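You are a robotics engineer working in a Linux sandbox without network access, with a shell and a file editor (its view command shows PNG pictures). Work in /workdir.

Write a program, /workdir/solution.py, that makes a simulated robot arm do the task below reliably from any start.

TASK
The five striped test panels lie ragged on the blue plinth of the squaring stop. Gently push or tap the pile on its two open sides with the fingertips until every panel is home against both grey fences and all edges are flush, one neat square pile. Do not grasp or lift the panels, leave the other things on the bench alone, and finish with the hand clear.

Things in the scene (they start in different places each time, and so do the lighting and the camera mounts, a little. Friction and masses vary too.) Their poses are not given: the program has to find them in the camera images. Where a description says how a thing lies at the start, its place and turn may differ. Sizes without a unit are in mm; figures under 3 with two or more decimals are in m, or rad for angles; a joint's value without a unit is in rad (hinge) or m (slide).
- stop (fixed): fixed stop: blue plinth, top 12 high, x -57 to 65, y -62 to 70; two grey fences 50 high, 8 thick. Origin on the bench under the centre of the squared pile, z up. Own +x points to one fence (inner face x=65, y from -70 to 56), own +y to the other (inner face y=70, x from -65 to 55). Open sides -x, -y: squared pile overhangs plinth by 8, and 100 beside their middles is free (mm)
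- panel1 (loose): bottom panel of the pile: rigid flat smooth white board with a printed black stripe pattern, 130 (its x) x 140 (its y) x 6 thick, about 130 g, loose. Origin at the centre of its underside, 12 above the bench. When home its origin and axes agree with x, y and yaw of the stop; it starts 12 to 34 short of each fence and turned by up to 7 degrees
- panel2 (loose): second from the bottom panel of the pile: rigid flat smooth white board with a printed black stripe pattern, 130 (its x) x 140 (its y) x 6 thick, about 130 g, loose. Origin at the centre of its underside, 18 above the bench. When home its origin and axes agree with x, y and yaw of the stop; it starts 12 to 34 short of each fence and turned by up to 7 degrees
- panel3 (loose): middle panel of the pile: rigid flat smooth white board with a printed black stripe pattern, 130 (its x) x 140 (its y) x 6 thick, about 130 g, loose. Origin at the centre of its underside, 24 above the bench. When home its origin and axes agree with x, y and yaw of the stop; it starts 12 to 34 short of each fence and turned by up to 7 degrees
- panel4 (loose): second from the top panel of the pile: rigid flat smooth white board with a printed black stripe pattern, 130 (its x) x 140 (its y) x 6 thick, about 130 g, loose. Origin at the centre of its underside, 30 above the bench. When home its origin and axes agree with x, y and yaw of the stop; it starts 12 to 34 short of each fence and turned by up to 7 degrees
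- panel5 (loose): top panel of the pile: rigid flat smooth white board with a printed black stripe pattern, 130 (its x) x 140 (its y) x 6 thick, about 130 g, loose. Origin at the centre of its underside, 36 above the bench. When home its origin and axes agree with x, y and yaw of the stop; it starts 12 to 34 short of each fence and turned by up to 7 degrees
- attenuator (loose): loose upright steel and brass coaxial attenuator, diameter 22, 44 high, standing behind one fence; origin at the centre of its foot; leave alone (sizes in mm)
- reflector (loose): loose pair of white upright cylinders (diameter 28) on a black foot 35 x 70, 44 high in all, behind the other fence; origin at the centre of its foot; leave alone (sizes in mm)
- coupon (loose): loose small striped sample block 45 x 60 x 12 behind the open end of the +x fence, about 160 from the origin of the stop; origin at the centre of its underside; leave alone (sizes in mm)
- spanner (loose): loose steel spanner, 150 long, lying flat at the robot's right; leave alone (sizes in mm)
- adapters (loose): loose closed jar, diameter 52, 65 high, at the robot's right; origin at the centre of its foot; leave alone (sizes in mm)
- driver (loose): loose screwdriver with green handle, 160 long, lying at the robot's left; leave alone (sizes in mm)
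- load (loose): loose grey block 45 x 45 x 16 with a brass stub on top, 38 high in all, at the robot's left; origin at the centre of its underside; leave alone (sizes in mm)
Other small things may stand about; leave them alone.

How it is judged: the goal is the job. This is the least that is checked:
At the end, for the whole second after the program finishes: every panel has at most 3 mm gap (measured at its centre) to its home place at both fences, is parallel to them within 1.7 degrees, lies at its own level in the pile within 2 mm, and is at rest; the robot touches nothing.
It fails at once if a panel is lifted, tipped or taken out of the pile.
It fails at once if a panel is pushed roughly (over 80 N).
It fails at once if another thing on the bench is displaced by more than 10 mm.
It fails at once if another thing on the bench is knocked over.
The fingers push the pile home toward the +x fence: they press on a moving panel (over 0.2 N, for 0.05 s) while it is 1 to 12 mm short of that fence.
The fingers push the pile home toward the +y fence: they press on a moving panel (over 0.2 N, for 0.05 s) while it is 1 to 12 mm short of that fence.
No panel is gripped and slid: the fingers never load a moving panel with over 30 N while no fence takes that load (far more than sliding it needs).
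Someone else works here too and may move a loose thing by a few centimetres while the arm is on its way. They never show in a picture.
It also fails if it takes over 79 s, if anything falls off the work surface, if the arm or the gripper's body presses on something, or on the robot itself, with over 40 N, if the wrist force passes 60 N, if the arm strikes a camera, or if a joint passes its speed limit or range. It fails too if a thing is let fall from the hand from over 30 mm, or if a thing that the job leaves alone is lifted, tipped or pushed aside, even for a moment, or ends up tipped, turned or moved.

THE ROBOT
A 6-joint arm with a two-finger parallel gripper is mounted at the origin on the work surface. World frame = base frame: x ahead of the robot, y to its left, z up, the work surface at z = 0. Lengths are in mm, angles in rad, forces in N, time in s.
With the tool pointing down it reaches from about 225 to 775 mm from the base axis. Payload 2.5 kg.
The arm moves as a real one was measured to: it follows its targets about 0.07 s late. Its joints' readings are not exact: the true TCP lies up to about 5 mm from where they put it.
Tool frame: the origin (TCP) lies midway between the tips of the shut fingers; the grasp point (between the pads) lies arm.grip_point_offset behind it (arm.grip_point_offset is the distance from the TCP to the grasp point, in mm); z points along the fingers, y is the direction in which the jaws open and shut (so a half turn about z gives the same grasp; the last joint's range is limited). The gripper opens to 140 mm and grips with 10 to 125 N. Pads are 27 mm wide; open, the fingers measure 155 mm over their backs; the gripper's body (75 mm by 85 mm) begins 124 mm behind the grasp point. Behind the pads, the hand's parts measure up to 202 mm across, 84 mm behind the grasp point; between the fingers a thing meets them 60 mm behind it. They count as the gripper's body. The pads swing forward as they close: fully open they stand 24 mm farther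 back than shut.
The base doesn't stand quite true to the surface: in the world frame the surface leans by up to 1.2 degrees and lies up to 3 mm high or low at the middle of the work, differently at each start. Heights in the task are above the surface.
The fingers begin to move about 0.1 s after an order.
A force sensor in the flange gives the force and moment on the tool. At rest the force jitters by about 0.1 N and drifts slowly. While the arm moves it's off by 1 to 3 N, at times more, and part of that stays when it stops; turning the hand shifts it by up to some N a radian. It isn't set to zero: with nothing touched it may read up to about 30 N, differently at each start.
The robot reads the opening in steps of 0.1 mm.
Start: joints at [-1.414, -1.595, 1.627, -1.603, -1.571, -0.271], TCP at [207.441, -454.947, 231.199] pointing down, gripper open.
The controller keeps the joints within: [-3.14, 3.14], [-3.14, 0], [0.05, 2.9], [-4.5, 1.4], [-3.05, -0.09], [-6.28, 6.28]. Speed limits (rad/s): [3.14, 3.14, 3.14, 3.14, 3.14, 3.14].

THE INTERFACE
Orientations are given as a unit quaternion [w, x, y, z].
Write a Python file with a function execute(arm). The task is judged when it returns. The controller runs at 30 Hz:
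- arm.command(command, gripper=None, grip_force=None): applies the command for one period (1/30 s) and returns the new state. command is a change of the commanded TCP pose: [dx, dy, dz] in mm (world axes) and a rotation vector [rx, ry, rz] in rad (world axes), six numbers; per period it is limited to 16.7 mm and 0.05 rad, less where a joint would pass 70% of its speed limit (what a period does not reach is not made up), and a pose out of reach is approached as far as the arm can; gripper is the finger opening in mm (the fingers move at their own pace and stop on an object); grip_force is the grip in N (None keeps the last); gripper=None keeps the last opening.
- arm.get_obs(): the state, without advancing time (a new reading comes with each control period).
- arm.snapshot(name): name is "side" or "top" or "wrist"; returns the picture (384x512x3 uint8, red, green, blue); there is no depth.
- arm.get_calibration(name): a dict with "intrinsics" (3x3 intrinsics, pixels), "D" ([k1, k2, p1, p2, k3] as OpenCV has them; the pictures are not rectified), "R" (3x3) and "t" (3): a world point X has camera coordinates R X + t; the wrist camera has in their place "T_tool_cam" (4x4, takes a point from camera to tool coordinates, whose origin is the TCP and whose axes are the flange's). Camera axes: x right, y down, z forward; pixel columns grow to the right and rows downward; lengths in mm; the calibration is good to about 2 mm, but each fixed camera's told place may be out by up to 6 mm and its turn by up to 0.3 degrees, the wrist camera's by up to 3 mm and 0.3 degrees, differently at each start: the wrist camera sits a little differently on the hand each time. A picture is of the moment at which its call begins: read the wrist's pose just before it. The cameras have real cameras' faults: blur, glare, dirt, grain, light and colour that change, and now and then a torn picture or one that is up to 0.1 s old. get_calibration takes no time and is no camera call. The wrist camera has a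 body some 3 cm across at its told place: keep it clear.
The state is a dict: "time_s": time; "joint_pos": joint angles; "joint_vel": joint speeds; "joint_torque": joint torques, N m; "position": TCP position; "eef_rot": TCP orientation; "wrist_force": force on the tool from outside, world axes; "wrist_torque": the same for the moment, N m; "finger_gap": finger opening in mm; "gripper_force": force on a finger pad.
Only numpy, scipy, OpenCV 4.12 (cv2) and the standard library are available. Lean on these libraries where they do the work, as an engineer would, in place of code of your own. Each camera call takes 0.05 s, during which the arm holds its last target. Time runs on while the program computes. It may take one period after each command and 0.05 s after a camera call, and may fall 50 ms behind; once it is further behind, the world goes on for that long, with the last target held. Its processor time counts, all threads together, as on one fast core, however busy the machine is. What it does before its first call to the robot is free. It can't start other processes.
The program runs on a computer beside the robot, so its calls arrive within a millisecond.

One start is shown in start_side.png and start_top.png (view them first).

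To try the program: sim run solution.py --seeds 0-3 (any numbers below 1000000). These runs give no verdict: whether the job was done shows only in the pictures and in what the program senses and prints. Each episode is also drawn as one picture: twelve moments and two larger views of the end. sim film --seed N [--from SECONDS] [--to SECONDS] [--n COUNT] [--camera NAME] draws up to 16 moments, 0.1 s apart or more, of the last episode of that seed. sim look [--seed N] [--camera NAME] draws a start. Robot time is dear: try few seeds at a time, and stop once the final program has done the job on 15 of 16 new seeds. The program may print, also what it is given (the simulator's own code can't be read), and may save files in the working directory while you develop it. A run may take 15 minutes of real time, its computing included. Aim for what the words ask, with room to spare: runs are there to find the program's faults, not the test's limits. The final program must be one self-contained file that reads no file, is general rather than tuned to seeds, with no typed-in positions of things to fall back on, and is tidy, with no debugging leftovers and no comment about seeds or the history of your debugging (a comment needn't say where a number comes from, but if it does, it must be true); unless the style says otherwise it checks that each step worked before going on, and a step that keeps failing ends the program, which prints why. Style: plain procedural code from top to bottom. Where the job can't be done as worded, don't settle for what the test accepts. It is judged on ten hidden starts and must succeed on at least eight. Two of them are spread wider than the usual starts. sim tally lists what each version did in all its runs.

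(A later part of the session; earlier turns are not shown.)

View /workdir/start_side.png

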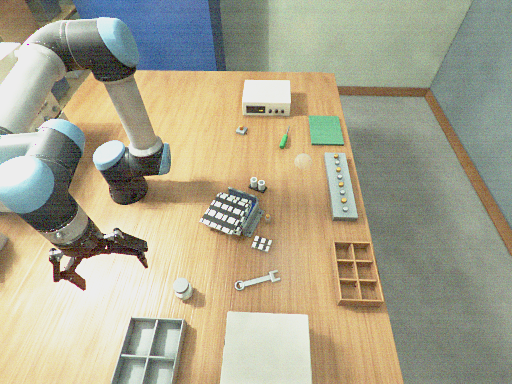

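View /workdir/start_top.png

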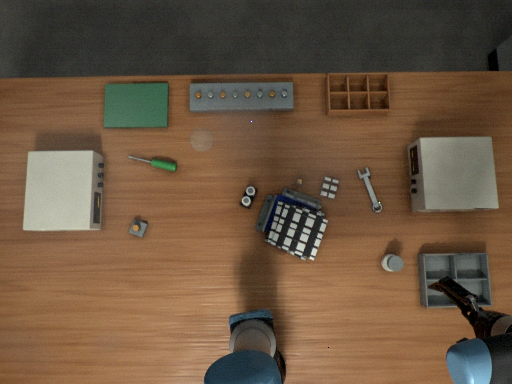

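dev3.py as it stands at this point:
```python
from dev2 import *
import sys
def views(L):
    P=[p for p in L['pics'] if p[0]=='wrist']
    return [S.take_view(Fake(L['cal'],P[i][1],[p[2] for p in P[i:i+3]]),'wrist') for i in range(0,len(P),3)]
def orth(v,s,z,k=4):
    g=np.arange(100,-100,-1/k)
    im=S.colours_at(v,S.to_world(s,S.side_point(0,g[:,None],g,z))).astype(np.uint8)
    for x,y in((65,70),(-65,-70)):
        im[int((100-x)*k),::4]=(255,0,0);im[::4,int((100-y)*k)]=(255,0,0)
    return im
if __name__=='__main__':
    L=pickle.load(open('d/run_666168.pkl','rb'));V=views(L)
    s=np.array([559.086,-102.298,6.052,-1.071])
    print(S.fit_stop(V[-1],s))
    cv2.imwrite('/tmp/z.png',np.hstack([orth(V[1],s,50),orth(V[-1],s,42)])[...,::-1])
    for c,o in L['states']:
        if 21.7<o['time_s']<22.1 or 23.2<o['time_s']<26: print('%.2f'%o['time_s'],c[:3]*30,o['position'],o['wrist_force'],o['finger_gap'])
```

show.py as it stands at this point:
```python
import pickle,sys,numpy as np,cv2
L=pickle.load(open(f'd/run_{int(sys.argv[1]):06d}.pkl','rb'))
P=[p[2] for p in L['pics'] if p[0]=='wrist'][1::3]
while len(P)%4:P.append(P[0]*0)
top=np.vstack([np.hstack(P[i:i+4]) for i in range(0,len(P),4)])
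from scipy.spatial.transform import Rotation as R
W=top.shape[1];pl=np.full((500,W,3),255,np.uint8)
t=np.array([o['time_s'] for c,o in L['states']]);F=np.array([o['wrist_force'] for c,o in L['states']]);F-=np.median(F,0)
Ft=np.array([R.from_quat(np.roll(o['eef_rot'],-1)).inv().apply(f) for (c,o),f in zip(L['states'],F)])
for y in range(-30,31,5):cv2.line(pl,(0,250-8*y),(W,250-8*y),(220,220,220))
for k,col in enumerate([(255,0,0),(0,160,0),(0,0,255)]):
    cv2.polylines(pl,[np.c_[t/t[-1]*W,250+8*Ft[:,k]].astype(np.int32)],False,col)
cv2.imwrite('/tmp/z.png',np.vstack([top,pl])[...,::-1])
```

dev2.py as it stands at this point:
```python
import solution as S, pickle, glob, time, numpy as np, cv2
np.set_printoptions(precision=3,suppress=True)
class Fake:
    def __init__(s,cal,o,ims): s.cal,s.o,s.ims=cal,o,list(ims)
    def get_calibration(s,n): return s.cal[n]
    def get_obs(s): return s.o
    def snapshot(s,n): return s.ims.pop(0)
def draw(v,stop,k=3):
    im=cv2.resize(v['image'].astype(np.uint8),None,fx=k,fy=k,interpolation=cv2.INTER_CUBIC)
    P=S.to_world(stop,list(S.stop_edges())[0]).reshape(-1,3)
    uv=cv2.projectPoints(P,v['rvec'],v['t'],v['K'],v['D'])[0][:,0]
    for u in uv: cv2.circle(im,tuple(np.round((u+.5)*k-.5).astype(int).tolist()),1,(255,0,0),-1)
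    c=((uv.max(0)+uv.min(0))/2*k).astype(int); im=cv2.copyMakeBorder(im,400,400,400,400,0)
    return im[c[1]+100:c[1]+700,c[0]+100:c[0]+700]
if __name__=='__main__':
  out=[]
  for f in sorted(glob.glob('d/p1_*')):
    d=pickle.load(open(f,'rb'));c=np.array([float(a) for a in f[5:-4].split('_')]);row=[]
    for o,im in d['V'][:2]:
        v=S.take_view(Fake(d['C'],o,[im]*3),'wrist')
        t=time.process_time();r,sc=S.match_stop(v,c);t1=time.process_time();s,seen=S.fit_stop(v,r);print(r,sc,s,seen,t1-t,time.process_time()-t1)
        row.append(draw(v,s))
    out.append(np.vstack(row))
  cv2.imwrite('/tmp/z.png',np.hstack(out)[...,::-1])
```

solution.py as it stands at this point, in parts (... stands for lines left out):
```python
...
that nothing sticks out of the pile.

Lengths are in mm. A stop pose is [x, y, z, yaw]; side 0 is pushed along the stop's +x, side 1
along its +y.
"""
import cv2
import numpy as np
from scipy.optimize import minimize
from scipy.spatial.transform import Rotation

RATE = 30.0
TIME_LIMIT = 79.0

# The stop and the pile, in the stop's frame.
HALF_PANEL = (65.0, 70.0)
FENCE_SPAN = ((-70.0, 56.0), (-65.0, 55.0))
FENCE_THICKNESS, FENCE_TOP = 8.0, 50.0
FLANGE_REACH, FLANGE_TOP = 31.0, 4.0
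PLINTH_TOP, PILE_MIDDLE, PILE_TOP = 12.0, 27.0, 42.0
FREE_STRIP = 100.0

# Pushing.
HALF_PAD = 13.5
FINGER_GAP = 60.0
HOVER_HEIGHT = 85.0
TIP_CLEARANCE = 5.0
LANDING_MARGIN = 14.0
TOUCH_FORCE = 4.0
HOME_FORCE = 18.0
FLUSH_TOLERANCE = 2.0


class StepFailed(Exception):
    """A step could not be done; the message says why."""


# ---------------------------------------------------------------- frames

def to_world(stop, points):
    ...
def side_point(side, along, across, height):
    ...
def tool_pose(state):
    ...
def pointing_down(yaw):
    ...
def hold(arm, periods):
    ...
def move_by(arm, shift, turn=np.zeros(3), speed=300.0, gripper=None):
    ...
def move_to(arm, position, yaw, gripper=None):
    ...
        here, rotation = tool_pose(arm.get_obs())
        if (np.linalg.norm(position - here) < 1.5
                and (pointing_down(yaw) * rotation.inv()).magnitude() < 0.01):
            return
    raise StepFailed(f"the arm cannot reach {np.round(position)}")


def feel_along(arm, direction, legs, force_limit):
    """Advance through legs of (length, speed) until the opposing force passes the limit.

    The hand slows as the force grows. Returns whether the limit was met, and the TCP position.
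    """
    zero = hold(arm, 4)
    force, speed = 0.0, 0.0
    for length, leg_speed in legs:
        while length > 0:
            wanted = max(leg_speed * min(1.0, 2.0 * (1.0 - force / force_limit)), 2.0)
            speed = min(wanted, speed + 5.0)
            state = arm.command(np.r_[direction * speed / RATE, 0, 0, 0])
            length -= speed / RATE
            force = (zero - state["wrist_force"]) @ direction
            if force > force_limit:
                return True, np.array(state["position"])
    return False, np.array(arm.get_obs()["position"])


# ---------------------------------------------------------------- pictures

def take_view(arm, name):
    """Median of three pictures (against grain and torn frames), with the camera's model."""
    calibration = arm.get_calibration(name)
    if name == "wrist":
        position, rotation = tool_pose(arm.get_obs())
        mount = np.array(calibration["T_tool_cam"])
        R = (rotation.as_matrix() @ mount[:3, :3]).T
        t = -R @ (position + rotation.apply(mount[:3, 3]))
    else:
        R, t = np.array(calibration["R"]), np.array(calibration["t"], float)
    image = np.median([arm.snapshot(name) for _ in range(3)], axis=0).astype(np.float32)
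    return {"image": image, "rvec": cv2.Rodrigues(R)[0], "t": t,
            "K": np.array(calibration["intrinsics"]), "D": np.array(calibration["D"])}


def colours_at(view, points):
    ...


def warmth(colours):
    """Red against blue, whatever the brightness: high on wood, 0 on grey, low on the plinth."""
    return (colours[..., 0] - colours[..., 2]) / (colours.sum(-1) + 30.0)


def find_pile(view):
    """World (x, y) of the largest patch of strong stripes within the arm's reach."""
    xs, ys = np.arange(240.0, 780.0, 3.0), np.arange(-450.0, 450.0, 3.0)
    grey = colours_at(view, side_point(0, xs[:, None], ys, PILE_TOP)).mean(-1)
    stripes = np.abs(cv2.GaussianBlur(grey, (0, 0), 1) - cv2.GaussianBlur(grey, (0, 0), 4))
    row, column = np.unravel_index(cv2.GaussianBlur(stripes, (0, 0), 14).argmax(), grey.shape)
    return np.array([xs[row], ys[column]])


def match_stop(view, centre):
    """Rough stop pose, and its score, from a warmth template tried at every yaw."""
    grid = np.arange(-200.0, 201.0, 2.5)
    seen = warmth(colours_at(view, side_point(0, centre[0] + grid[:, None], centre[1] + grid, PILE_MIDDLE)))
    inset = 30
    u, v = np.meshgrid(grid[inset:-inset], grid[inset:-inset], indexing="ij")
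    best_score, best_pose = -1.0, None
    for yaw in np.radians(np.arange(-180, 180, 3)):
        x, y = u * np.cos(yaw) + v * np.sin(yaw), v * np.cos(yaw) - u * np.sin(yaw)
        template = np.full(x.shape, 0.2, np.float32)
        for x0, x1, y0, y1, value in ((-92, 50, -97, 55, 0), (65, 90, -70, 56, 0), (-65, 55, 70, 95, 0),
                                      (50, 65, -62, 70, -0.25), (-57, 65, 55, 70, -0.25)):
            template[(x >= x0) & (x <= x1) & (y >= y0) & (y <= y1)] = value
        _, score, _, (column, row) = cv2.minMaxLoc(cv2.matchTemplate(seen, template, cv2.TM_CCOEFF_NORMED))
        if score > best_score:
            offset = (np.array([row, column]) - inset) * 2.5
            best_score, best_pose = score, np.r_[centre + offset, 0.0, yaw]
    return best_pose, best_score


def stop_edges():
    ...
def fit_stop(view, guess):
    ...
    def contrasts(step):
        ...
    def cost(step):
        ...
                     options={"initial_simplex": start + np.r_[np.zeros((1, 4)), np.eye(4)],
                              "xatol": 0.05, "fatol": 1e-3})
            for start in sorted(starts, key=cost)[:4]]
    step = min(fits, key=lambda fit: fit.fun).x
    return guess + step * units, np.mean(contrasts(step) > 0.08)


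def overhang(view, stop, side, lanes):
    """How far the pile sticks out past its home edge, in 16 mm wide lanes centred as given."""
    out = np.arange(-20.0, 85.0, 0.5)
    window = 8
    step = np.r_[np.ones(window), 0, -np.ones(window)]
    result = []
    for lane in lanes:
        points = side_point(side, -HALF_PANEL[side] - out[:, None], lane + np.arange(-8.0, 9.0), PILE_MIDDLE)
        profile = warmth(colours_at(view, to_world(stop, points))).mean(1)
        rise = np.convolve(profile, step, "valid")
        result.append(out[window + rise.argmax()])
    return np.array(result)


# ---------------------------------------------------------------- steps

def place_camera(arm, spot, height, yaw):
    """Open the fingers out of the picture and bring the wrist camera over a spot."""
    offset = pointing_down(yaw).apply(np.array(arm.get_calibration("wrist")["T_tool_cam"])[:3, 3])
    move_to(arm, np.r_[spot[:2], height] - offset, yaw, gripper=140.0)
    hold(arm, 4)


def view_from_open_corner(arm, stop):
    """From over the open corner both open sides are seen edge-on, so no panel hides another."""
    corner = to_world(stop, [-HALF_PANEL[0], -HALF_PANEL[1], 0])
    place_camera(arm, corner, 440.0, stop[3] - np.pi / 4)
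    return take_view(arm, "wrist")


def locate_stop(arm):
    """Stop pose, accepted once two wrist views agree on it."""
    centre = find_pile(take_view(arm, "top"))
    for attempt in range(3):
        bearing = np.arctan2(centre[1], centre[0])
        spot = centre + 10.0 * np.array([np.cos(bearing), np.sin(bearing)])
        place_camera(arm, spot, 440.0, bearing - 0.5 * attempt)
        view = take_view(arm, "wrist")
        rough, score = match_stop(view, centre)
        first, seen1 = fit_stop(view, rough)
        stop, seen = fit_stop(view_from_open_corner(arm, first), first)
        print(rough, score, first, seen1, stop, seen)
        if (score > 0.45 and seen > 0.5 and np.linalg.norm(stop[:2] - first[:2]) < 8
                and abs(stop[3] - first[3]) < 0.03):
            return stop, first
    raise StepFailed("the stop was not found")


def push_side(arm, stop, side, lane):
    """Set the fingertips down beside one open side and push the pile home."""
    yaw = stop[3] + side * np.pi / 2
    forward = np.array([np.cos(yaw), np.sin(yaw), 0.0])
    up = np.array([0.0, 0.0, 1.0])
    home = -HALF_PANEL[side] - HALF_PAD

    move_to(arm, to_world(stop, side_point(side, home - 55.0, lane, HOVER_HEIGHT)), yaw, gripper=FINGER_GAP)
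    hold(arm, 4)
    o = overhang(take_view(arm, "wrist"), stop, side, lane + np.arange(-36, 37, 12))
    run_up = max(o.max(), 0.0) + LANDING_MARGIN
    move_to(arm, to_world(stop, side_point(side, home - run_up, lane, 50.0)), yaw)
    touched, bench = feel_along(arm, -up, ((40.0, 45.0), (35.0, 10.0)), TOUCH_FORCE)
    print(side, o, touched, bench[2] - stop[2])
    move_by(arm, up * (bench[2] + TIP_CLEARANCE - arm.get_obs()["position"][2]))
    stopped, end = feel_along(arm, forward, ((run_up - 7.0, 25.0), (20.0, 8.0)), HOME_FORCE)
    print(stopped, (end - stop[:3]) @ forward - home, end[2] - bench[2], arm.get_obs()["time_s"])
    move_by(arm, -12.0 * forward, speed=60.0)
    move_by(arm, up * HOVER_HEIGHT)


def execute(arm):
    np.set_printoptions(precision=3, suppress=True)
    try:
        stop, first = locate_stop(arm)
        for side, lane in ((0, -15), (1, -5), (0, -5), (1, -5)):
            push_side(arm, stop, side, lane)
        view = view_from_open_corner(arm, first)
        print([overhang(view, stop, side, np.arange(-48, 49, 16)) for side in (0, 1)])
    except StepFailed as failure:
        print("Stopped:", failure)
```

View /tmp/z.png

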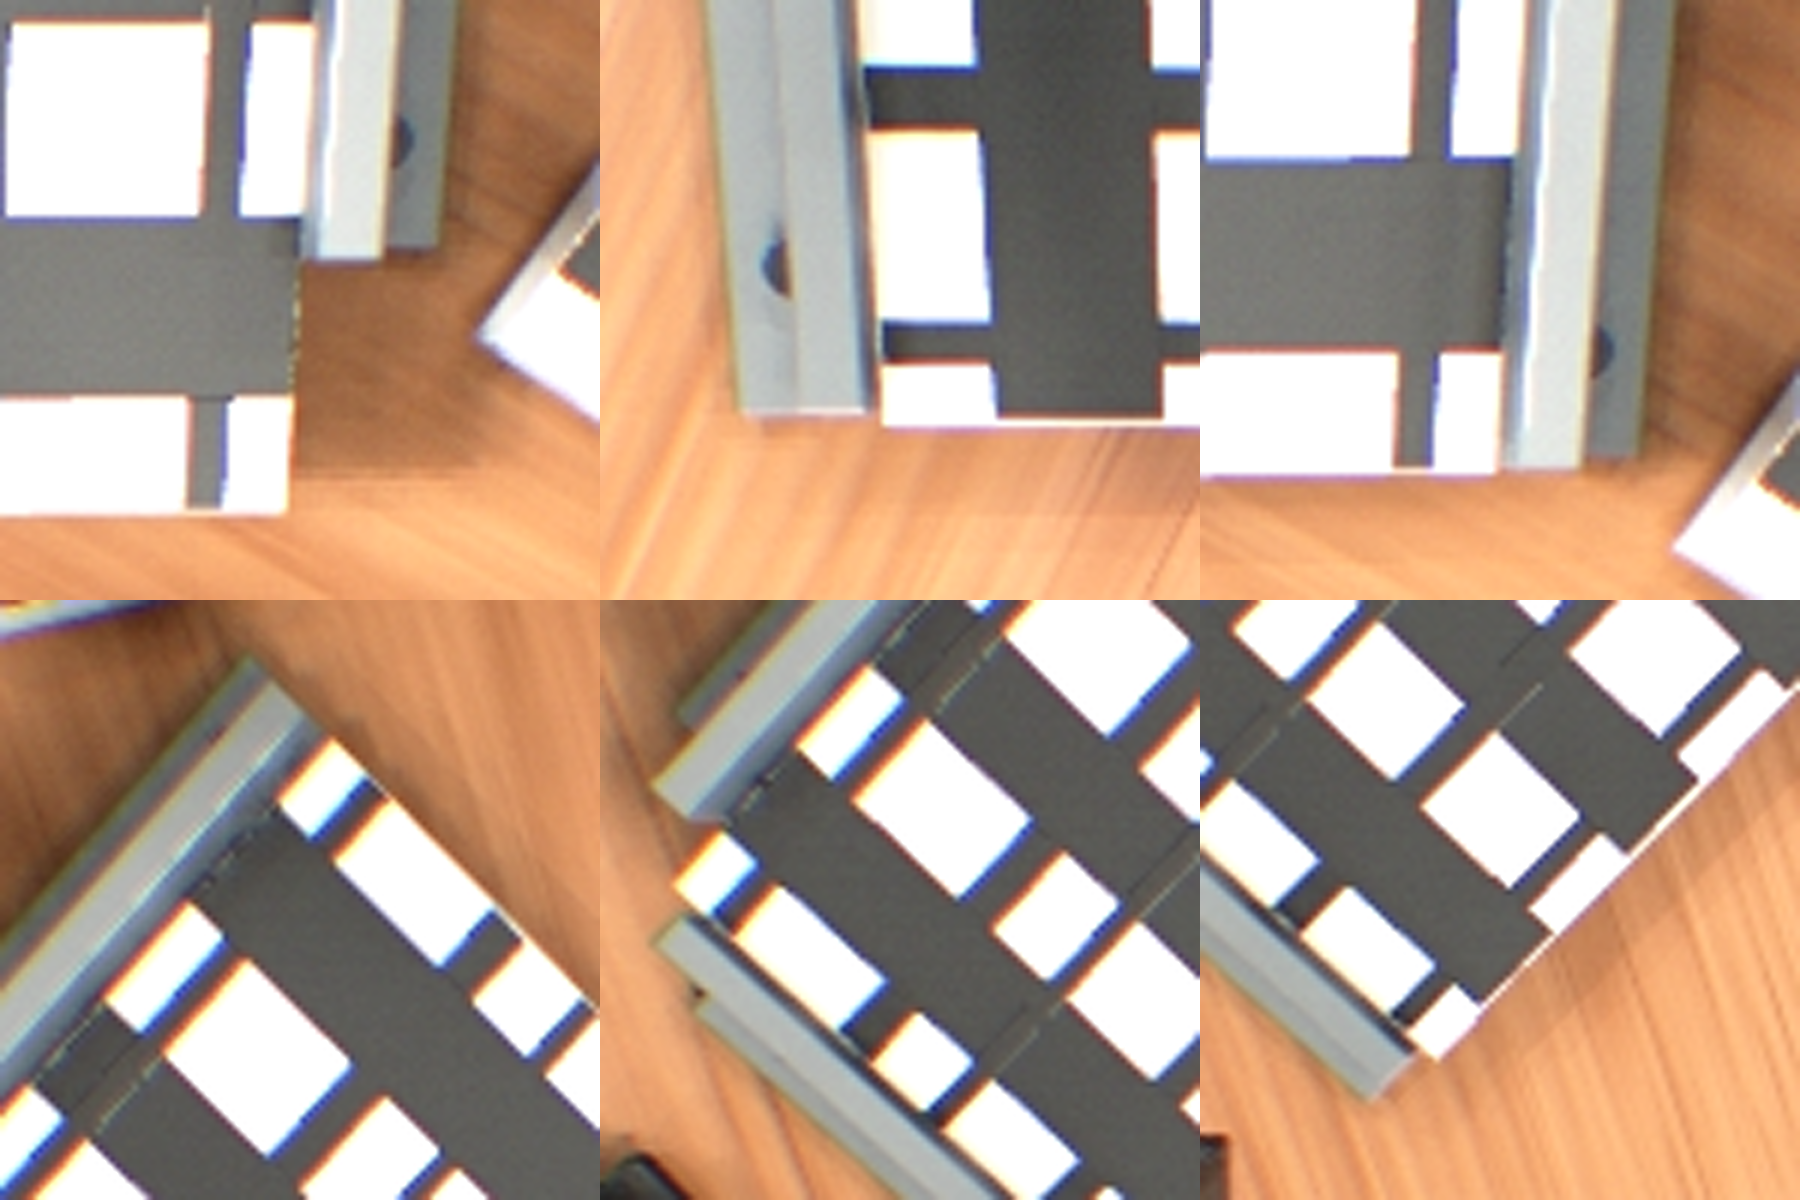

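```bash
cd /workdir; python3 - <<'E'
s=open('solution.py').read()
a=s.index('# Pushing.');b=s.index('class StepFailed')
s=s[:a]+'''# The hand.
HALF_PAD = 13.5             # from the TCP to the pads' pushing sides
FINGER_GAP = 60.0
HALF_SWATH = 45.0           # half the width that the fingers sweep, with room to spare
VIEW_HEIGHT = 440.0         # of the wrist camera when it measures the stop
HOVER_HEIGHT, HOVER_BACK = 85.0, 70.0
TIP_CLEARANCE = 6.0         # fingertips above the bench, well below the bottom panel
LANDING_MARGIN = 16.0       # between the pile and the descending fingers

# Forces (N) and checks.
TOUCH_FORCE, HOME_FORCE = 4.0, 18.0
HOME_TOLERANCE = 12.0       # between where the pile stops and where the camera saw its home
REPEAT_TOLERANCE = 0.8      # between the ends of two pushes on one side
FLUSH_TOLERANCE = 3.0
ROUND_TIME = 24.0           # s, for pushing both sides again and taking the last picture

UP = np.array([0.0, 0.0, 1.0])


'''+s[b:]
s=s.replace("FREE_STRIP = 100.0\n","START_OVERHANG = 42.0       # of the corner of a panel that starts far out and turned\n")
a=s.index('def feel_along');b=s.index('# ---------------------------------------------------------------- pictures')
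s=s[:a]+'''def feel_along(arm, direction, legs, force_limit, give=0.0):
    """Advance through legs of (length, speed) until the opposing force passes the limit.

    The hand slows as the force grows, and yields up or down by at most `give`, so that the pads'
    friction neither lifts the panels nor presses them down. Returns whether the limit was met,
    and the TCP position.
    """
    zero = hold(arm, 4)
    force, speed, risen = np.zeros(3), 0.0, 0.0
    for length, leg_speed in legs:
        while length > 0:
            wanted = leg_speed * min(1.0, 1.5 * (1.0 + force @ direction / force_limit))
            speed = min(max(wanted, 2.0), speed + 5.0)
            drag = force[2] - np.clip(force[2], -0.5, 1.0)
            rise = np.clip(risen + 0.3 * drag / RATE, -give, give) - risen
            state = arm.command(np.r_[direction * speed / RATE + UP * rise, 0, 0, 0])
            length -= speed / RATE
            risen += rise
            force = state["wrist_force"] - zero
            if -force @ direction > force_limit:
                return True, np.array(state["position"])
    hold(arm, 4)
    return False, np.array(arm.get_obs()["position"])


'''+s[b:]
a=s.index('def overhang')
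s=s[:a]+'''def overhang(view, stop, side, lanes):
    """How far past a side's home edge the wood begins, in 12 mm wide lanes centred as given."""
    out = np.arange(-20.0, 80.0, 0.5)
    window = 8
    step = np.r_[np.ones(window), 0, -np.ones(window)]
    result = []
    for lane in lanes:
        points = side_point(side, -HALF_PANEL[side] - out[:, None], lane + np.arange(-6.0, 7.0), PILE_MIDDLE)
        profile = warmth(colours_at(view, to_world(stop, points))).mean(1)
        result.append(out[window + np.convolve(profile, step, "valid").argmax()])
    return np.array(result)


def flushness(view, stop, side):
    """How far the worse half of an open side sticks out past the end of the fence beside it."""
    fence_end = overhang(view, stop, side, [HALF_PANEL[1 - side] + 14.0])[0]
    halves = overhang(view, stop, side, np.linspace(-54, 54, 10)).reshape(2, 5)
    print("flush", fence_end, halves.ravel())
    return np.median(halves, axis=1).max() - fence_end


def strip_is_clear(view, stop, side, lane, near, far):
    """Whether the bench from near to far outside a home edge shows no sharply outlined thing."""
    points = side_point(side, -HALF_PANEL[side] - np.arange(near, far)[:, None],
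                        lane + np.arange(-HALF_SWATH, HALF_SWATH), 10.0)
    tone = median_filter(warmth(colours_at(view, to_world(stop, points))), 7)
    wood = np.percentile(tone, 75)
    coolest, warmest = minimum_filter(tone, 7), maximum_filter(tone, 7)
    outline = (coolest < 0.3 * wood) & (warmest - coolest > max(0.6 * wood, 0.08))
    print("clear", wood, tone.min(), (warmest - coolest).max(), outline.sum())
    return outline.sum() < 80


# ---------------------------------------------------------------- steps

def view_from_above(arm, spot, yaw):
    """Wrist view from straight over a spot, with the fingers opened out of the way."""
    offset = pointing_down(yaw).apply(np.array(arm.get_calibration("wrist")["T_tool_cam"])[:3, 3])
    move_to(arm, np.r_[spot[:2], VIEW_HEIGHT] - offset, yaw, gripper=140.0)
    return take_view(arm, "wrist")


def view_from_open_corner(arm, stop):
    """From over the open corner both open sides are seen edge-on, so no panel hides another."""
    return view_from_above(arm, to_world(stop, [-HALF_PANEL[0], -HALF_PANEL[1], 0]), stop[3] - np.pi / 4)


def locate_stop(arm):
    """Stop pose, accepted once two wrist views agree on it."""
    centre = find_pile(take_view(arm, "top"))
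    bearing = np.arctan2(centre[1], centre[0])
    for turn in (0.0, -0.6, 0.6):
        spot = centre + 20.0 * np.array([np.cos(bearing), np.sin(bearing)])
        view = view_from_above(arm, spot, bearing + turn)
        rough, score = match_stop(view, centre)
        if score < 0.5:
            centre = find_pile(take_view(arm, "side"))
            continue
        centre = rough[:2]
        first, seen1 = fit_stop(view, rough)
        second, seen = fit_stop(view_from_open_corner(arm, first), first)
        print(rough, score, first, seen1, second, seen)
        if seen > 0.6 and np.linalg.norm(second[:2] - first[:2]) < 14.0 and abs(second[3] - first[3]) < 0.025:
            return (first + second) / 2
    raise StepFailed("the stop was not found in the pictures")


def land_beside(arm, stop, side, bench_z):
    """Lower the fingertips beside an open side. Returns their distance from home and the bench's z.

    On a side's first visit bench_z is None, and the bench is found by touch.
    """
    yaw = stop[3] + side * np.pi / 2
    home = -HALF_PANEL[side] - HALF_PAD
    first_visit = bench_z is None
    middle = -15.0 if first_visit and side == 0 else -5.0
    for lane in (middle, middle + 12.0, middle - 12.0):
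        move_to(arm, to_world(stop, side_point(side, home - HOVER_BACK, lane, HOVER_HEIGHT)), yaw, FINGER_GAP)
        view = take_view(arm, "wrist")
        edge = max(overhang(view, stop, side, lane + np.linspace(-36, 36, 7)).max(), 0.0)
        run_up = max(edge, START_OVERHANG if first_visit else 0.0) + LANDING_MARGIN
        if not strip_is_clear(view, stop, side, lane, edge + 8.0, run_up + 2 * HALF_PAD + 6.0):
            continue
        above = to_world(stop, side_point(side, home - run_up, lane, FENCE_TOP))
        move_to(arm, above, yaw)
        if first_visit:
            touched, tip = feel_along(arm, -UP, ((FENCE_TOP - 5.0, 30.0), (25.0, 6.0)), TOUCH_FORCE)
            print("land", side, edge, touched, tip[2] - stop[2])
            if touched and tip[2] < stop[2] + 5.0:
                move_by(arm, UP * TIP_CLEARANCE)
                return run_up, tip[2]
        else:
            touched, _ = feel_along(arm, -UP, ((above[2] - bench_z - TIP_CLEARANCE, 30.0),), TOUCH_FORCE)
            print("land", side, edge, touched)
            if not touched:
                return run_up, bench_z
        move_by(arm, UP * HOVER_HEIGHT)
    raise StepFailed(f"no free bench to set the fingers on beside the -{'xy'[side]} side")


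def push_home(arm, stop, side, run_up):
    """Push until the fence takes the load, back off and rise. Returns how far past home it stopped."""
    yaw = stop[3] + side * np.pi / 2
    forward = np.array([np.cos(yaw), np.sin(yaw), 0.0])
    legs = ((run_up - 8.0, 20.0), (8.0 + HOME_TOLERANCE, 8.0))
    stopped, tip = feel_along(arm, forward, legs, HOME_FORCE, give=2.5)
    move_by(arm, -10.0 * forward, speed=50.0)
    move_by(arm, UP * (stop[2] + HOVER_HEIGHT - tip[2]))
    if not stopped:
        raise StepFailed(f"the push toward the +{'xy'[side]} fence met nothing firm")
    return (tip - stop[:3]) @ forward + HALF_PANEL[side] + HALF_PAD


def square_pile(arm):
    """Push both sides in rounds until they stop in the same place twice and the pile looks flush."""
    stop = locate_stop(arm)
    bench_z = [None, None]
    ends = np.full(2, np.inf)
    trouble = "the pushes were not repeated"
    while arm.get_obs()["time_s"] < TIME_LIMIT - ROUND_TIME:
        last_ends = ends.copy()
        for side in (0, 1):
            run_up, bench_z[side] = land_beside(arm, stop, side, bench_z[side])
            ends[side] = push_home(arm, stop, side, run_up)
        print("ends", ends, arm.get_obs()["time_s"])
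        if ends.min() < -HOME_TOLERANCE:
            trouble = f"the pile jams {-ends.min():.0f} mm short of home"
        elif np.abs(ends - last_ends).max() > REPEAT_TOLERANCE:
            trouble = "the pile still moved in the last round"
        else:
            view = view_from_open_corner(arm, stop)
            sticking_out = max(flushness(view, stop, side) for side in (0, 1))
            if sticking_out <= FLUSH_TOLERANCE:
                print(f"Pile squared: both sides stop firmly and look flush ({sticking_out:.1f} mm).")
                return
            trouble = f"a panel seems to stick out by {sticking_out:.1f} mm"
    raise StepFailed(f"no time for another round, and {trouble}")


def execute(arm):
    np.set_printoptions(precision=3, suppress=True)
    try:
        square_pile(arm)
    except StepFailed as failure:
        print("Stopped:", failure)
'''
s=s.replace("from scipy.optimize","from scipy.ndimage import maximum_filter, median_filter, minimum_filter\nfrom scipy.optimize")
s=s.replace('''    if name == "wrist":
''','''    if name == "wrist":
        hold(arm, 3)
''')
open('solution.py','w').write(s)
E
sed -i 's/    def get_obs(s): return s.o/&\n    def command(s,c): return s.o/' dev2.py
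cat solution.py wrap.py > dev.py; sim run dev.py --seeds 9,11
```

```text
seed 9: ran (49.93 s, 0.38 s of it while the program computed)
  peaks (forces smoothed over 0.04 s; joint_speed as a share of its limit): {'wrist_N': 18.38, 'joint_speed': 0.44}
  printed:
    [ 483.  -123.5    0.     0. ] 0.8188558220863342 [ 486.214 -122.373    2.633    0.032] 0.9791666666666666 [ 485.604 -122.004    3.427    0.033] 1.0
    clear 0.19689566 0.1371126 0.04711938 0
    land 0 34.5 True -1.7345230660530697
    clear 0.18938312 0.00788824 0.118784375 8
    land 1 23.5 True -1.6221547224465915
    ends [1.753 1.016] 28.5583
    clear 0.19838397 0.17541358 0.018816054 0
    land 0 1.0 False
    clear 0.1363179 0.007987387 0.07794109 0
    land 1 5.0 False
    ends [1.877 1.017] 45.3917
    flush 0.5 [3.5 1.5 3.  4.  3.5 2.5 3.5 4.  2.5 2. ]
    flush 0.0 [0. 0. 0. 0. 0. 0. 0. 0. 0. 0.]
    Pile squared: both sides stop firmly and look flush (3.0 mm).
    log 866957
seed 11: ran (70.49 s, 0.39 s of it while the program computed)
  peaks (forces smoothed over 0.04 s; joint_speed as a share of its limit): {'wrist_N': 18.65, 'joint_speed': 0.52}
  printed:
    [ 468.5   -115.       0.      -1.047] 0.8460158109664917 [ 469.569 -112.963   -1.022   -1.054] 0.9791666666666666 [ 473.154 -106.508   -0.773   -1.054] 0.9791666666666666
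    clear 0.2388135 0.17579907 0.041062787 0
    land 0 32.5 True -4.2430808390624035
    clear 0.22600147 0.18636493 0.03114675 0
    land 1 28.5 True -3.2633892450079056
    ends [3.544 1.833] 29.1417
    clear 0.22536269 0.17500623 0.031484097 0
    land 0 3.0 False
    clear 0.23788603 0.18807033 0.044702545 0
    land 1 4.5 False
    ends [3.553 1.85 ] 46.3083
    flush 2.0 [7.5 5.  7.  8.  7.5 7.  6.5 7.5 7.  6.5]
    flush -3.5 [-3. -3. -3. -3. -3. -3. -3. -3. -3. -3.]
    clear 0.22549663 0.17548606 0.03312309 0
    land 0 7.0 False
    clear 0.23765273 0.18902358 0.045351744 0
    land 1 4.5 False
    ends [3.566 1.847] 65.9583
    flush 2.0 [7.5 5.5 7.  8.  7.5 6.5 6.5 7.5 7.  6. ]
    flush -3.5 [-3. -3. -3. -3. -3. -3. -3. -3. -3. -3.]
    Stopped: no time for another round, and a panel seems to stick out by 5.5 mm
    log 133315
seed 9 drawn, picture: /workdir/pics/film_7_9.png
seed 11 drawn, picture: /workdir/pics/film_7_11.png
2 run
```

```bash
cd /workdir; python3 - <<'E'
from dev3 import *
R=[]
for f in (866957,133315):
    L=pickle.load(open(f'd/run_{f}.pkl','rb'));V=views(L)
    z=lambda v,x,y,w=100:cv2.resize(v['image'][y:y+w,x:x+w].astype(np.uint8),(600,600),interpolation=cv2.INTER_CUBIC)
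    R.append(np.hstack([z(V[4],110,50),z(V[5],295,50),z(V[6],130,110,120)]))
cv2.imwrite('/tmp/z2.png',np.vstack(R)[...,::-1])
E
python3 show.py 133315
```

View /tmp/z2.png

View /tmp/z.png

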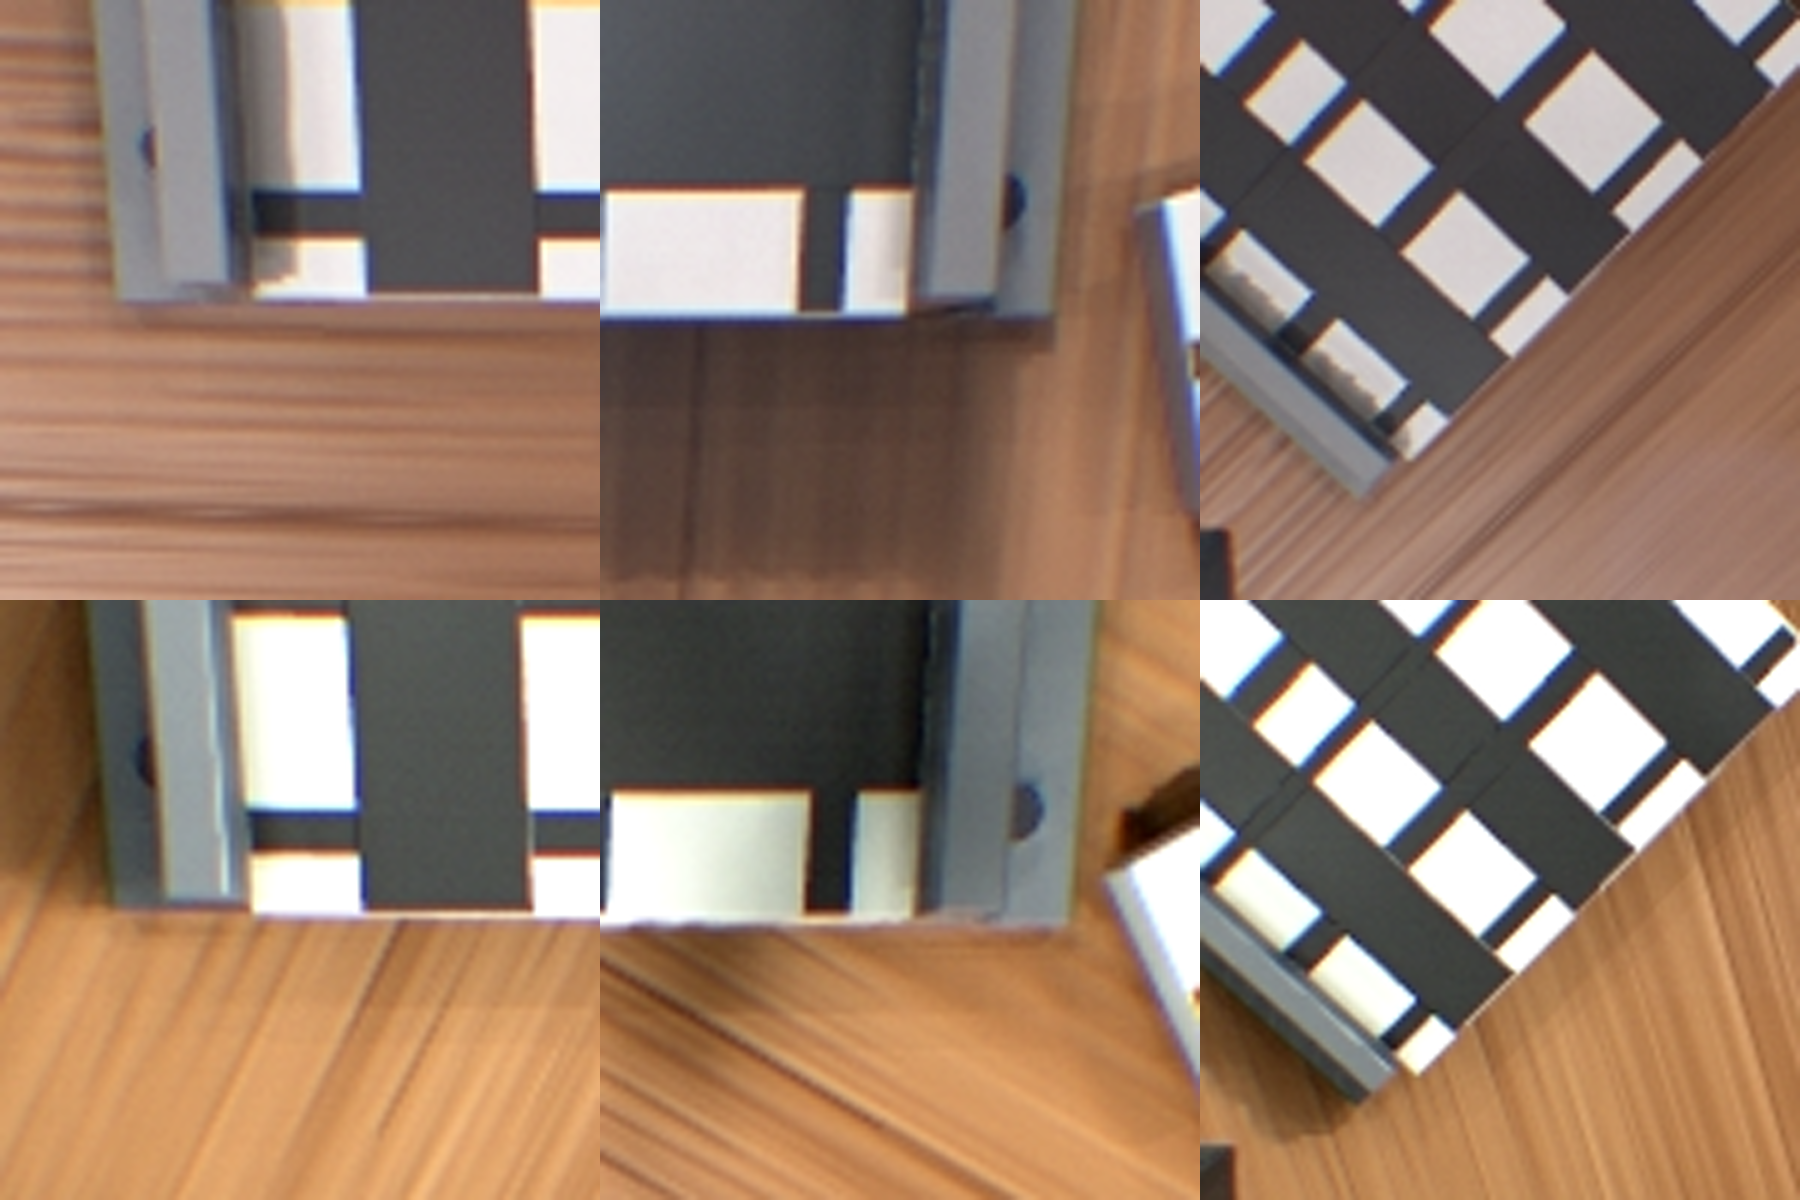

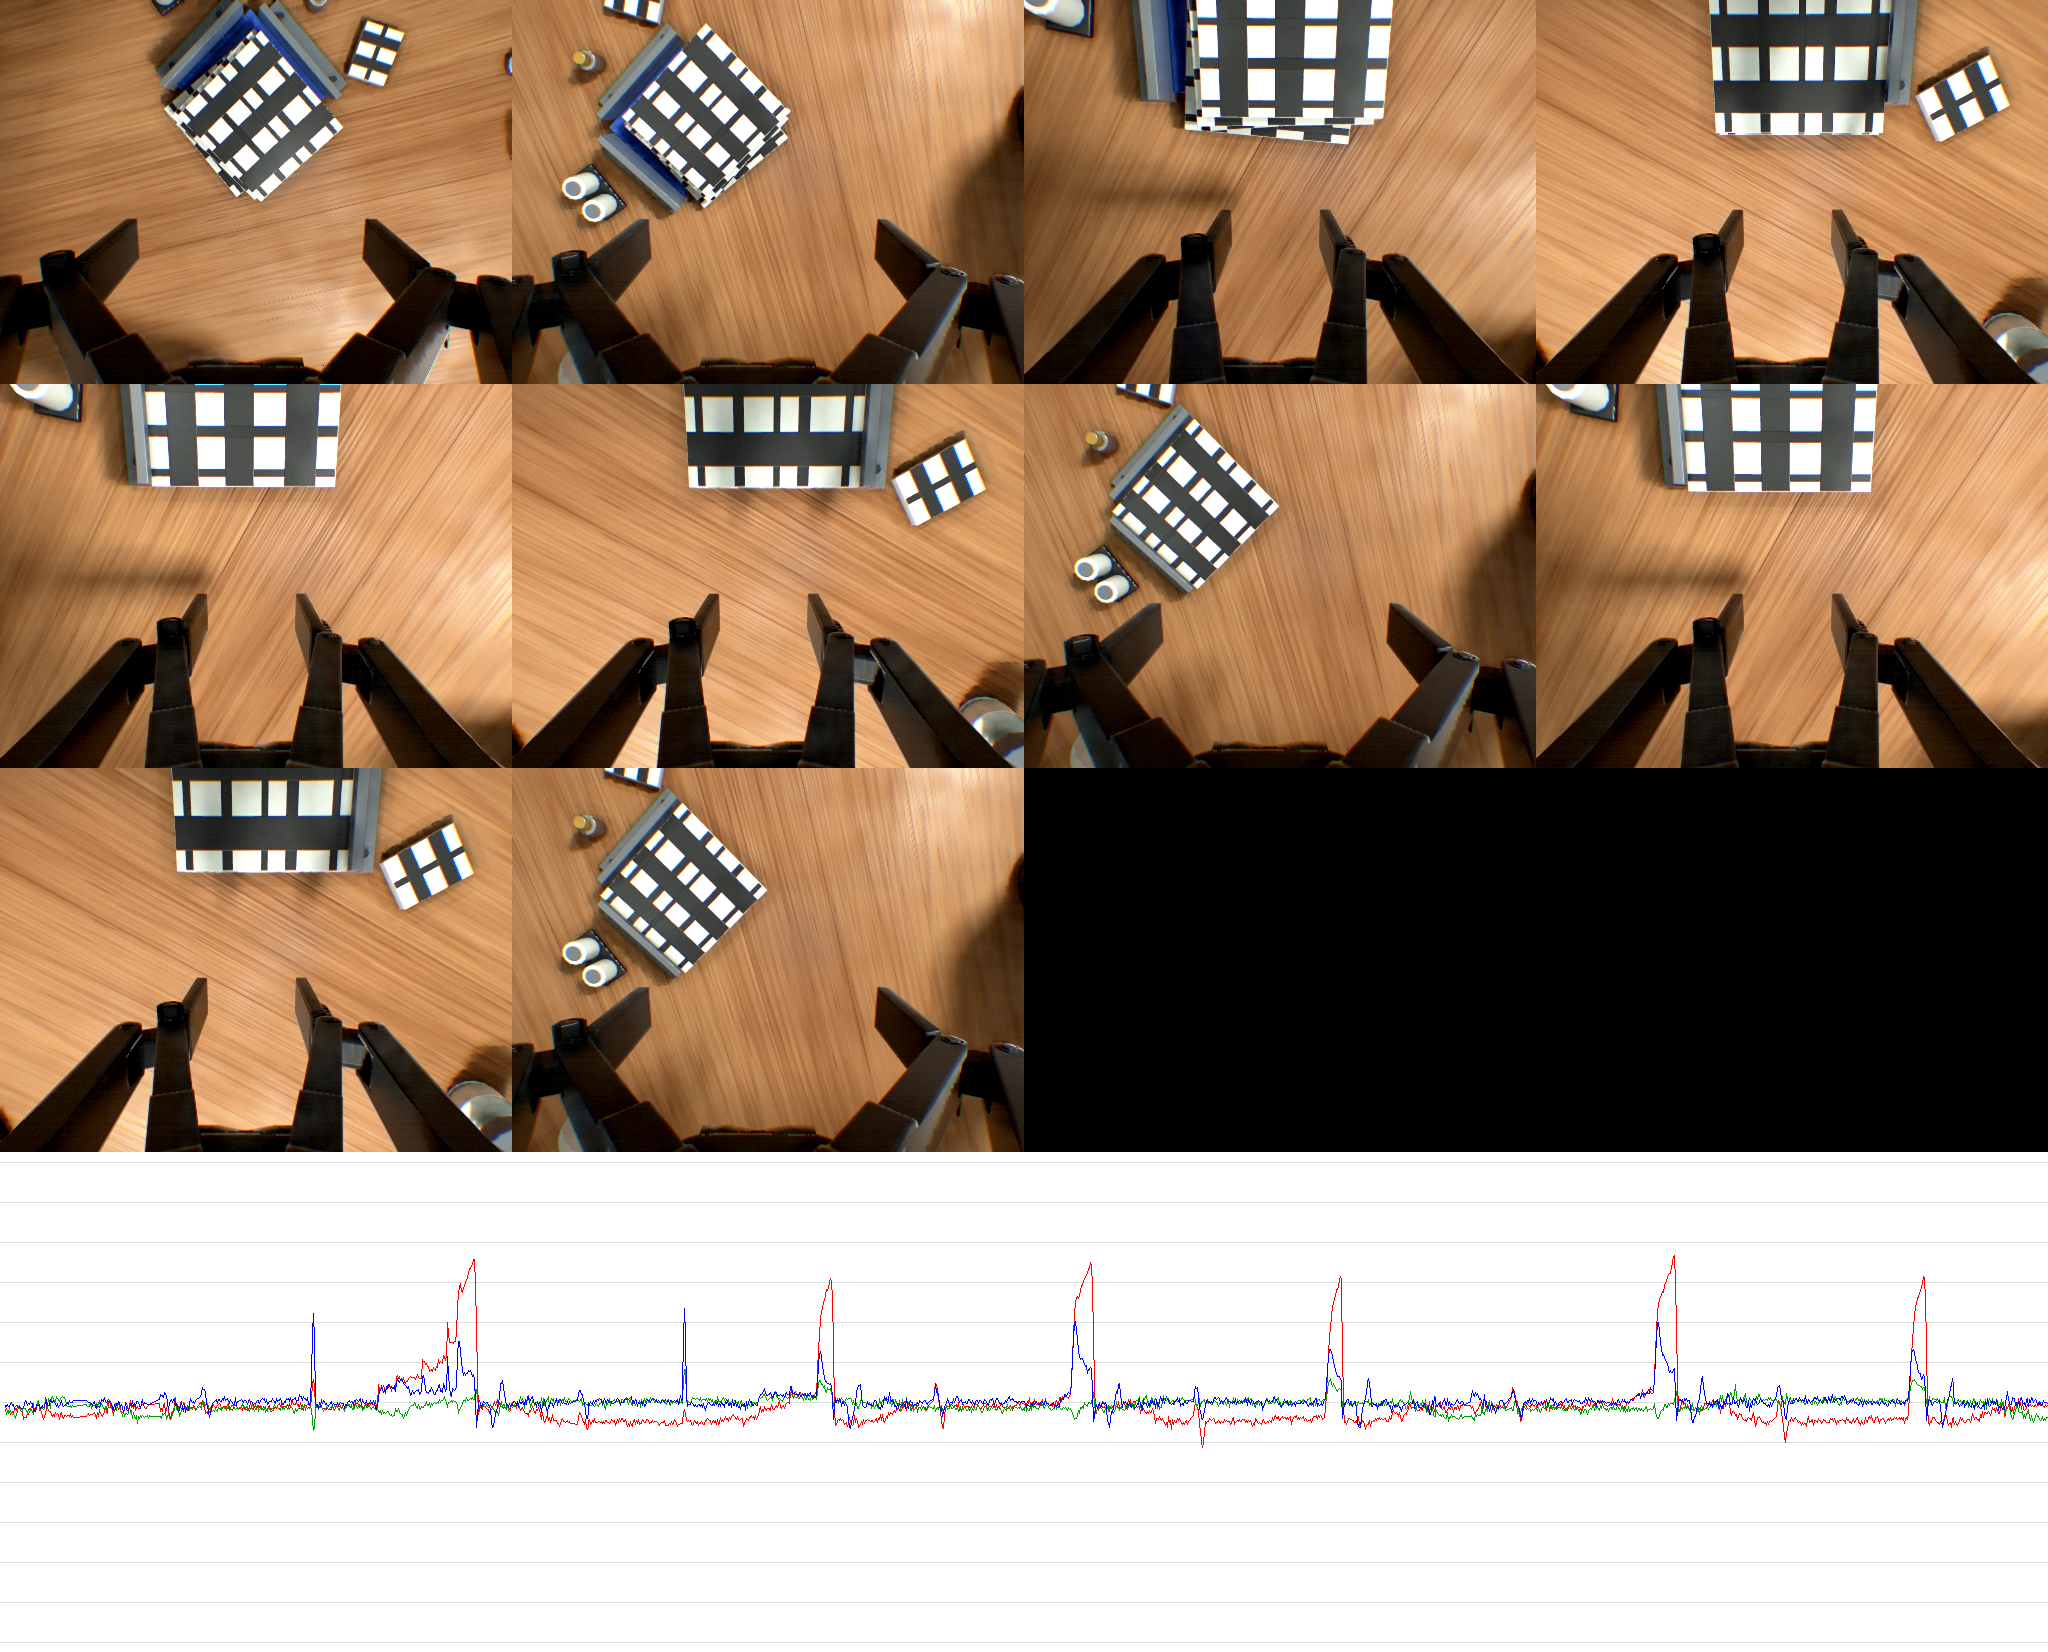

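```bash
cd /workdir; python3 - <<'E'
s=open('solution.py').read()
a=s.index('def overhang');b=s.index('def flushness')
s=s[:a]+'''def overhang(view, stop, side, lanes):
    """How far past a side's home edge the wood begins, in 12 mm wide lanes centred as given."""
    out = np.arange(-30.0, 85.0, 0.5)
    window = 20
    step = np.r_[np.ones(window), 0, -np.ones(window)]
    result = []
    for lane in lanes:
        points = side_point(side, -HALF_PANEL[side] - out[:, None], lane + np.arange(-6.0, 7.0), PILE_MIDDLE)
        profile = warmth(colours_at(view, to_world(stop, points))).mean(1)
        # Take the largest rise, then its half-way crossing, which the stripes' colour fringes do not shift.
        start = np.convolve(profile, step, "valid").argmax()
        rise = profile[start:start + len(step)]
        half_way = (np.median(rise[:window]) + np.median(rise[-window:])) / 2
        result.append(out[start + np.cumsum(rise - half_way).argmin()] + 0.25)
    return np.array(result)


'''+s[b:]
a=s.index('def find_pile');b=s.index('def match_stop')
s=s[:a]+'''def pile_candidates(views, count):
    """World (x, y) of the strongest patches of stripes within the arm's reach, best first."""
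    ground = side_point(0, np.arange(240.0, 780.0, 3.0)[:, None], np.arange(-450.0, 450.0, 3.0), PILE_TOP)
    score = 0.0
    for view in views:
        grey = colours_at(view, ground).mean(-1)
        stripes = np.abs(cv2.GaussianBlur(grey, (0, 0), 1) - cv2.GaussianBlur(grey, (0, 0), 4))
        patches = cv2.GaussianBlur(stripes, (0, 0), 14)
        score = score + patches / patches.max()
    peaks = (score == maximum_filter(score, 41)) & (np.linalg.norm(ground, axis=-1) < 740.0)
    print(np.sort(score[peaks])[::-1][:3])
    return ground[peaks][np.argsort(-score[peaks])[:count], :2]


'''+s[b:]
a=s.index('def locate_stop');b=s.index('def land_beside')
s=s[:a]+'''def locate_stop(arm):
    """Stop pose, accepted once two wrist views agree on it."""
    for centre in pile_candidates([take_view(arm, name) for name in ("top", "side")], 2):
        bearing = np.arctan2(centre[1], centre[0])
        spot = centre + 45.0 * np.array([np.cos(bearing), np.sin(bearing)])
        for turn in (0.0, -0.6):
            view = view_from_above(arm, spot, bearing + turn)
            rough, score = match_stop(view, centre)
            if score < 0.5:
                continue
            first, seen1 = fit_stop(view, rough)
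            second, seen = fit_stop(view_from_open_corner(arm, first), first)
            print(rough, score, first, seen1, second, seen)
            if seen > 0.6 and np.linalg.norm(second[:2] - first[:2]) < 14.0 and abs(second[3] - first[3]) < 0.025:
                return (first + second) / 2
    raise StepFailed("the stop was not found in the pictures")


'''+s[b:]
open('solution.py','w').write(s)
E
mkdir -p lk; for s in $(seq 100 139); do for c in top side wrist; do f=$(sim look --seed $s --camera $c | awk '{print $2}'); mv $f lk/${c}_$s.png; done; done
python3 - <<'E'
from dev3 import *
for f,s in ((666168,[556.8,-104,5.6,-1.071]),(866957,[485.9,-122.2,3,.0325]),(133315,[471.3,-109.7,-.9,-1.054])):
    L=pickle.load(open(f'd/run_{f}.pkl','rb'));V=views(L);s=np.array(s)
    print([S.flushness(V[-1],s,k) for k in (0,1)]); print([S.flushness(V[1],s,k) for k in (0,1)])
for s in range(100,140):
    V=[S.take_view(Fake(L['cal'],None,[cv2.imread(f'lk/{n}_{s}.png')[...,::-1]]*3),n) for n in('top','side')]
    print(s,S.pile_candidates(V,2).ravel(),end=' ')
E
```

```text
flush 0.25 [4.25 2.25 4.25 4.25 4.75 4.25 4.25 4.75 4.25 3.25]
flush -2.75 [-2.25 -2.25 -2.25 -2.25 -2.25 -2.25 -2.25 -2.75 -2.75 -2.75]
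[np.float64(4.0), np.float64(0.5)]
flush 0.25 [32.25 32.75 33.25 33.25 34.25 34.25 34.75 35.25 35.75 14.75]
flush -3.25 [ 30.75  30.25  29.75  29.75  30.25  32.25  33.25  34.25  34.75 -10.25]
[np.float64(34.5), np.float64(36.5)]
flush 0.25 [3.75 1.25 3.25 3.75 3.75 2.75 3.75 3.75 2.75 1.75]
flush -0.25 [ 0.25 -0.25  0.25 -0.25 -0.25  0.25  0.25  0.25 -0.25  0.25]
[np.float64(3.5), np.float64(0.5)]
flush 0.25 [35.25 34.75 33.25 32.25 33.75 34.75 34.75 35.25 37.25 -4.75]
flush -0.25 [21.25 20.75 25.25 26.75 27.25 28.25 30.25 11.25 15.75 -7.25]
[np.float64(34.5), np.float64(25.5)]
flush 1.75 [7.25 5.25 7.25 7.75 7.75 4.75 6.75 7.75 7.25 5.75]
flush -3.25 [-3.25 -3.25 -2.75 -2.75 -3.25 -3.25 -2.75 -3.25 -3.25 -3.25]
[np.float64(5.5), np.float64(0.0)]
flush 1.75 [34.25 32.75 32.75 31.75 29.75 28.75 28.25 26.75 25.25 25.25]
flush -3.25 [27.25 27.25 27.25 27.25 27.25 27.25 27.25 27.25 27.75 -9.25]
[np.float64(31.0), np.float64(30.5)]
[1.965 0.498 0.396]
100 [ 471.   87.  315. -168.] [1.87  0.542 0.473]
101 [ 489.   18.  294. -450.] [1.979 0.625 0.537]
102 [ 597.  -81.  540. -405.] [1.947 0.613 0.51 ]
103 [ 561. -135.  342. -177.] [1.941 0.451 0.413]
104 [ 498.   18.  516. -369.] [1.995 0.54  0.459]
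105 [ 441.   18.  327. -174.] [1.95  0.786 0.651]
106 [ 612.   -6.  507. -405.] [1.954 0.559 0.449]
107 [ 597.  -75.  330. -159.] [2.    0.546 0.472]
108 [ 588.   60.  291. -171.] [1.985 0.656 0.461]
109 [ 435.  129.  462. -450.] [1.951 0.796 0.538]
110 [ 549.   18.  492. -450.] [1.993 0.66  0.508]
111 [ 546. -150.  375. -450.] [1.912 0.491 0.369]
112 [ 564.  153.  315. -159.] [1.973 0.507 0.409]
113 [ 450.  -51.  516. -450.] [1.994 0.564 0.553]
114 [ 594. -147.  492. -369.] [1.923 0.391 0.343]
115 [ 447.  -72.  474. -450.] [1.976 0.603 0.527]
116 [ 573.  -18.  324. -177.] [1.994 0.69  0.549]
117 [ 618.  -30.  555. -354.] [1.976 0.68  0.607]
118 [ 555.   78.  327. -189.] [1.98  0.493 0.471]
119 [ 549.   51.  333. -186.] [1.972 0.376 0.367]
120 [ 462.   24.  522. -384.] [1.994 0.389 0.351]
121 [ 426. -141.  612.  357.] [1.986 0.678 0.493]
122 [ 570.  -15.  525. -450.] [1.978 0.608 0.459]
123 [ 567.  -66.  321. -153.] [1.94  0.651 0.594]
124 [ 453.  129.  309. -450.] [1.956 0.789 0.689]
125 [ 483.  123.  561. -372.] [1.972 0.524 0.48 ]
126 [ 471.  153.  330. -165.] [1.949 0.435 0.413]
127 [ 483.   33.  510. -450.] [1.96  0.483 0.353]
128 [ 636.   45.  333. -156.] [1.962 0.384 0.381]
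129 [ 444.  -99.  300. -438.] [1.888 0.739 0.653]
130 [ 588.   -9.  513. -450.] [1.944 0.561 0.55 ]
131 [ 585.   48.  333. -177.] [1.961 0.528 0.443]
132 [ 447.   12.  546. -372.] [1.789 0.797 0.785]
133 [ 522.   93.  492. -372.] [1.991 0.561 0.56 ]
134 [ 573.  -42.  327. -165.] [1.987 0.517 0.507]
135 [ 549.  -42.  315. -177.] [1.969 0.561 0.532]
136 [ 561.  -42.  339. -162.] [1.97  0.555 0.451]
137 [ 582.   -3.  426. -450.] [1.998 0.541 0.485]
138 [ 546.  105.  330. -162.] [1.986 0.296 0.262]
139 [447.  12. 582. 351.]
```

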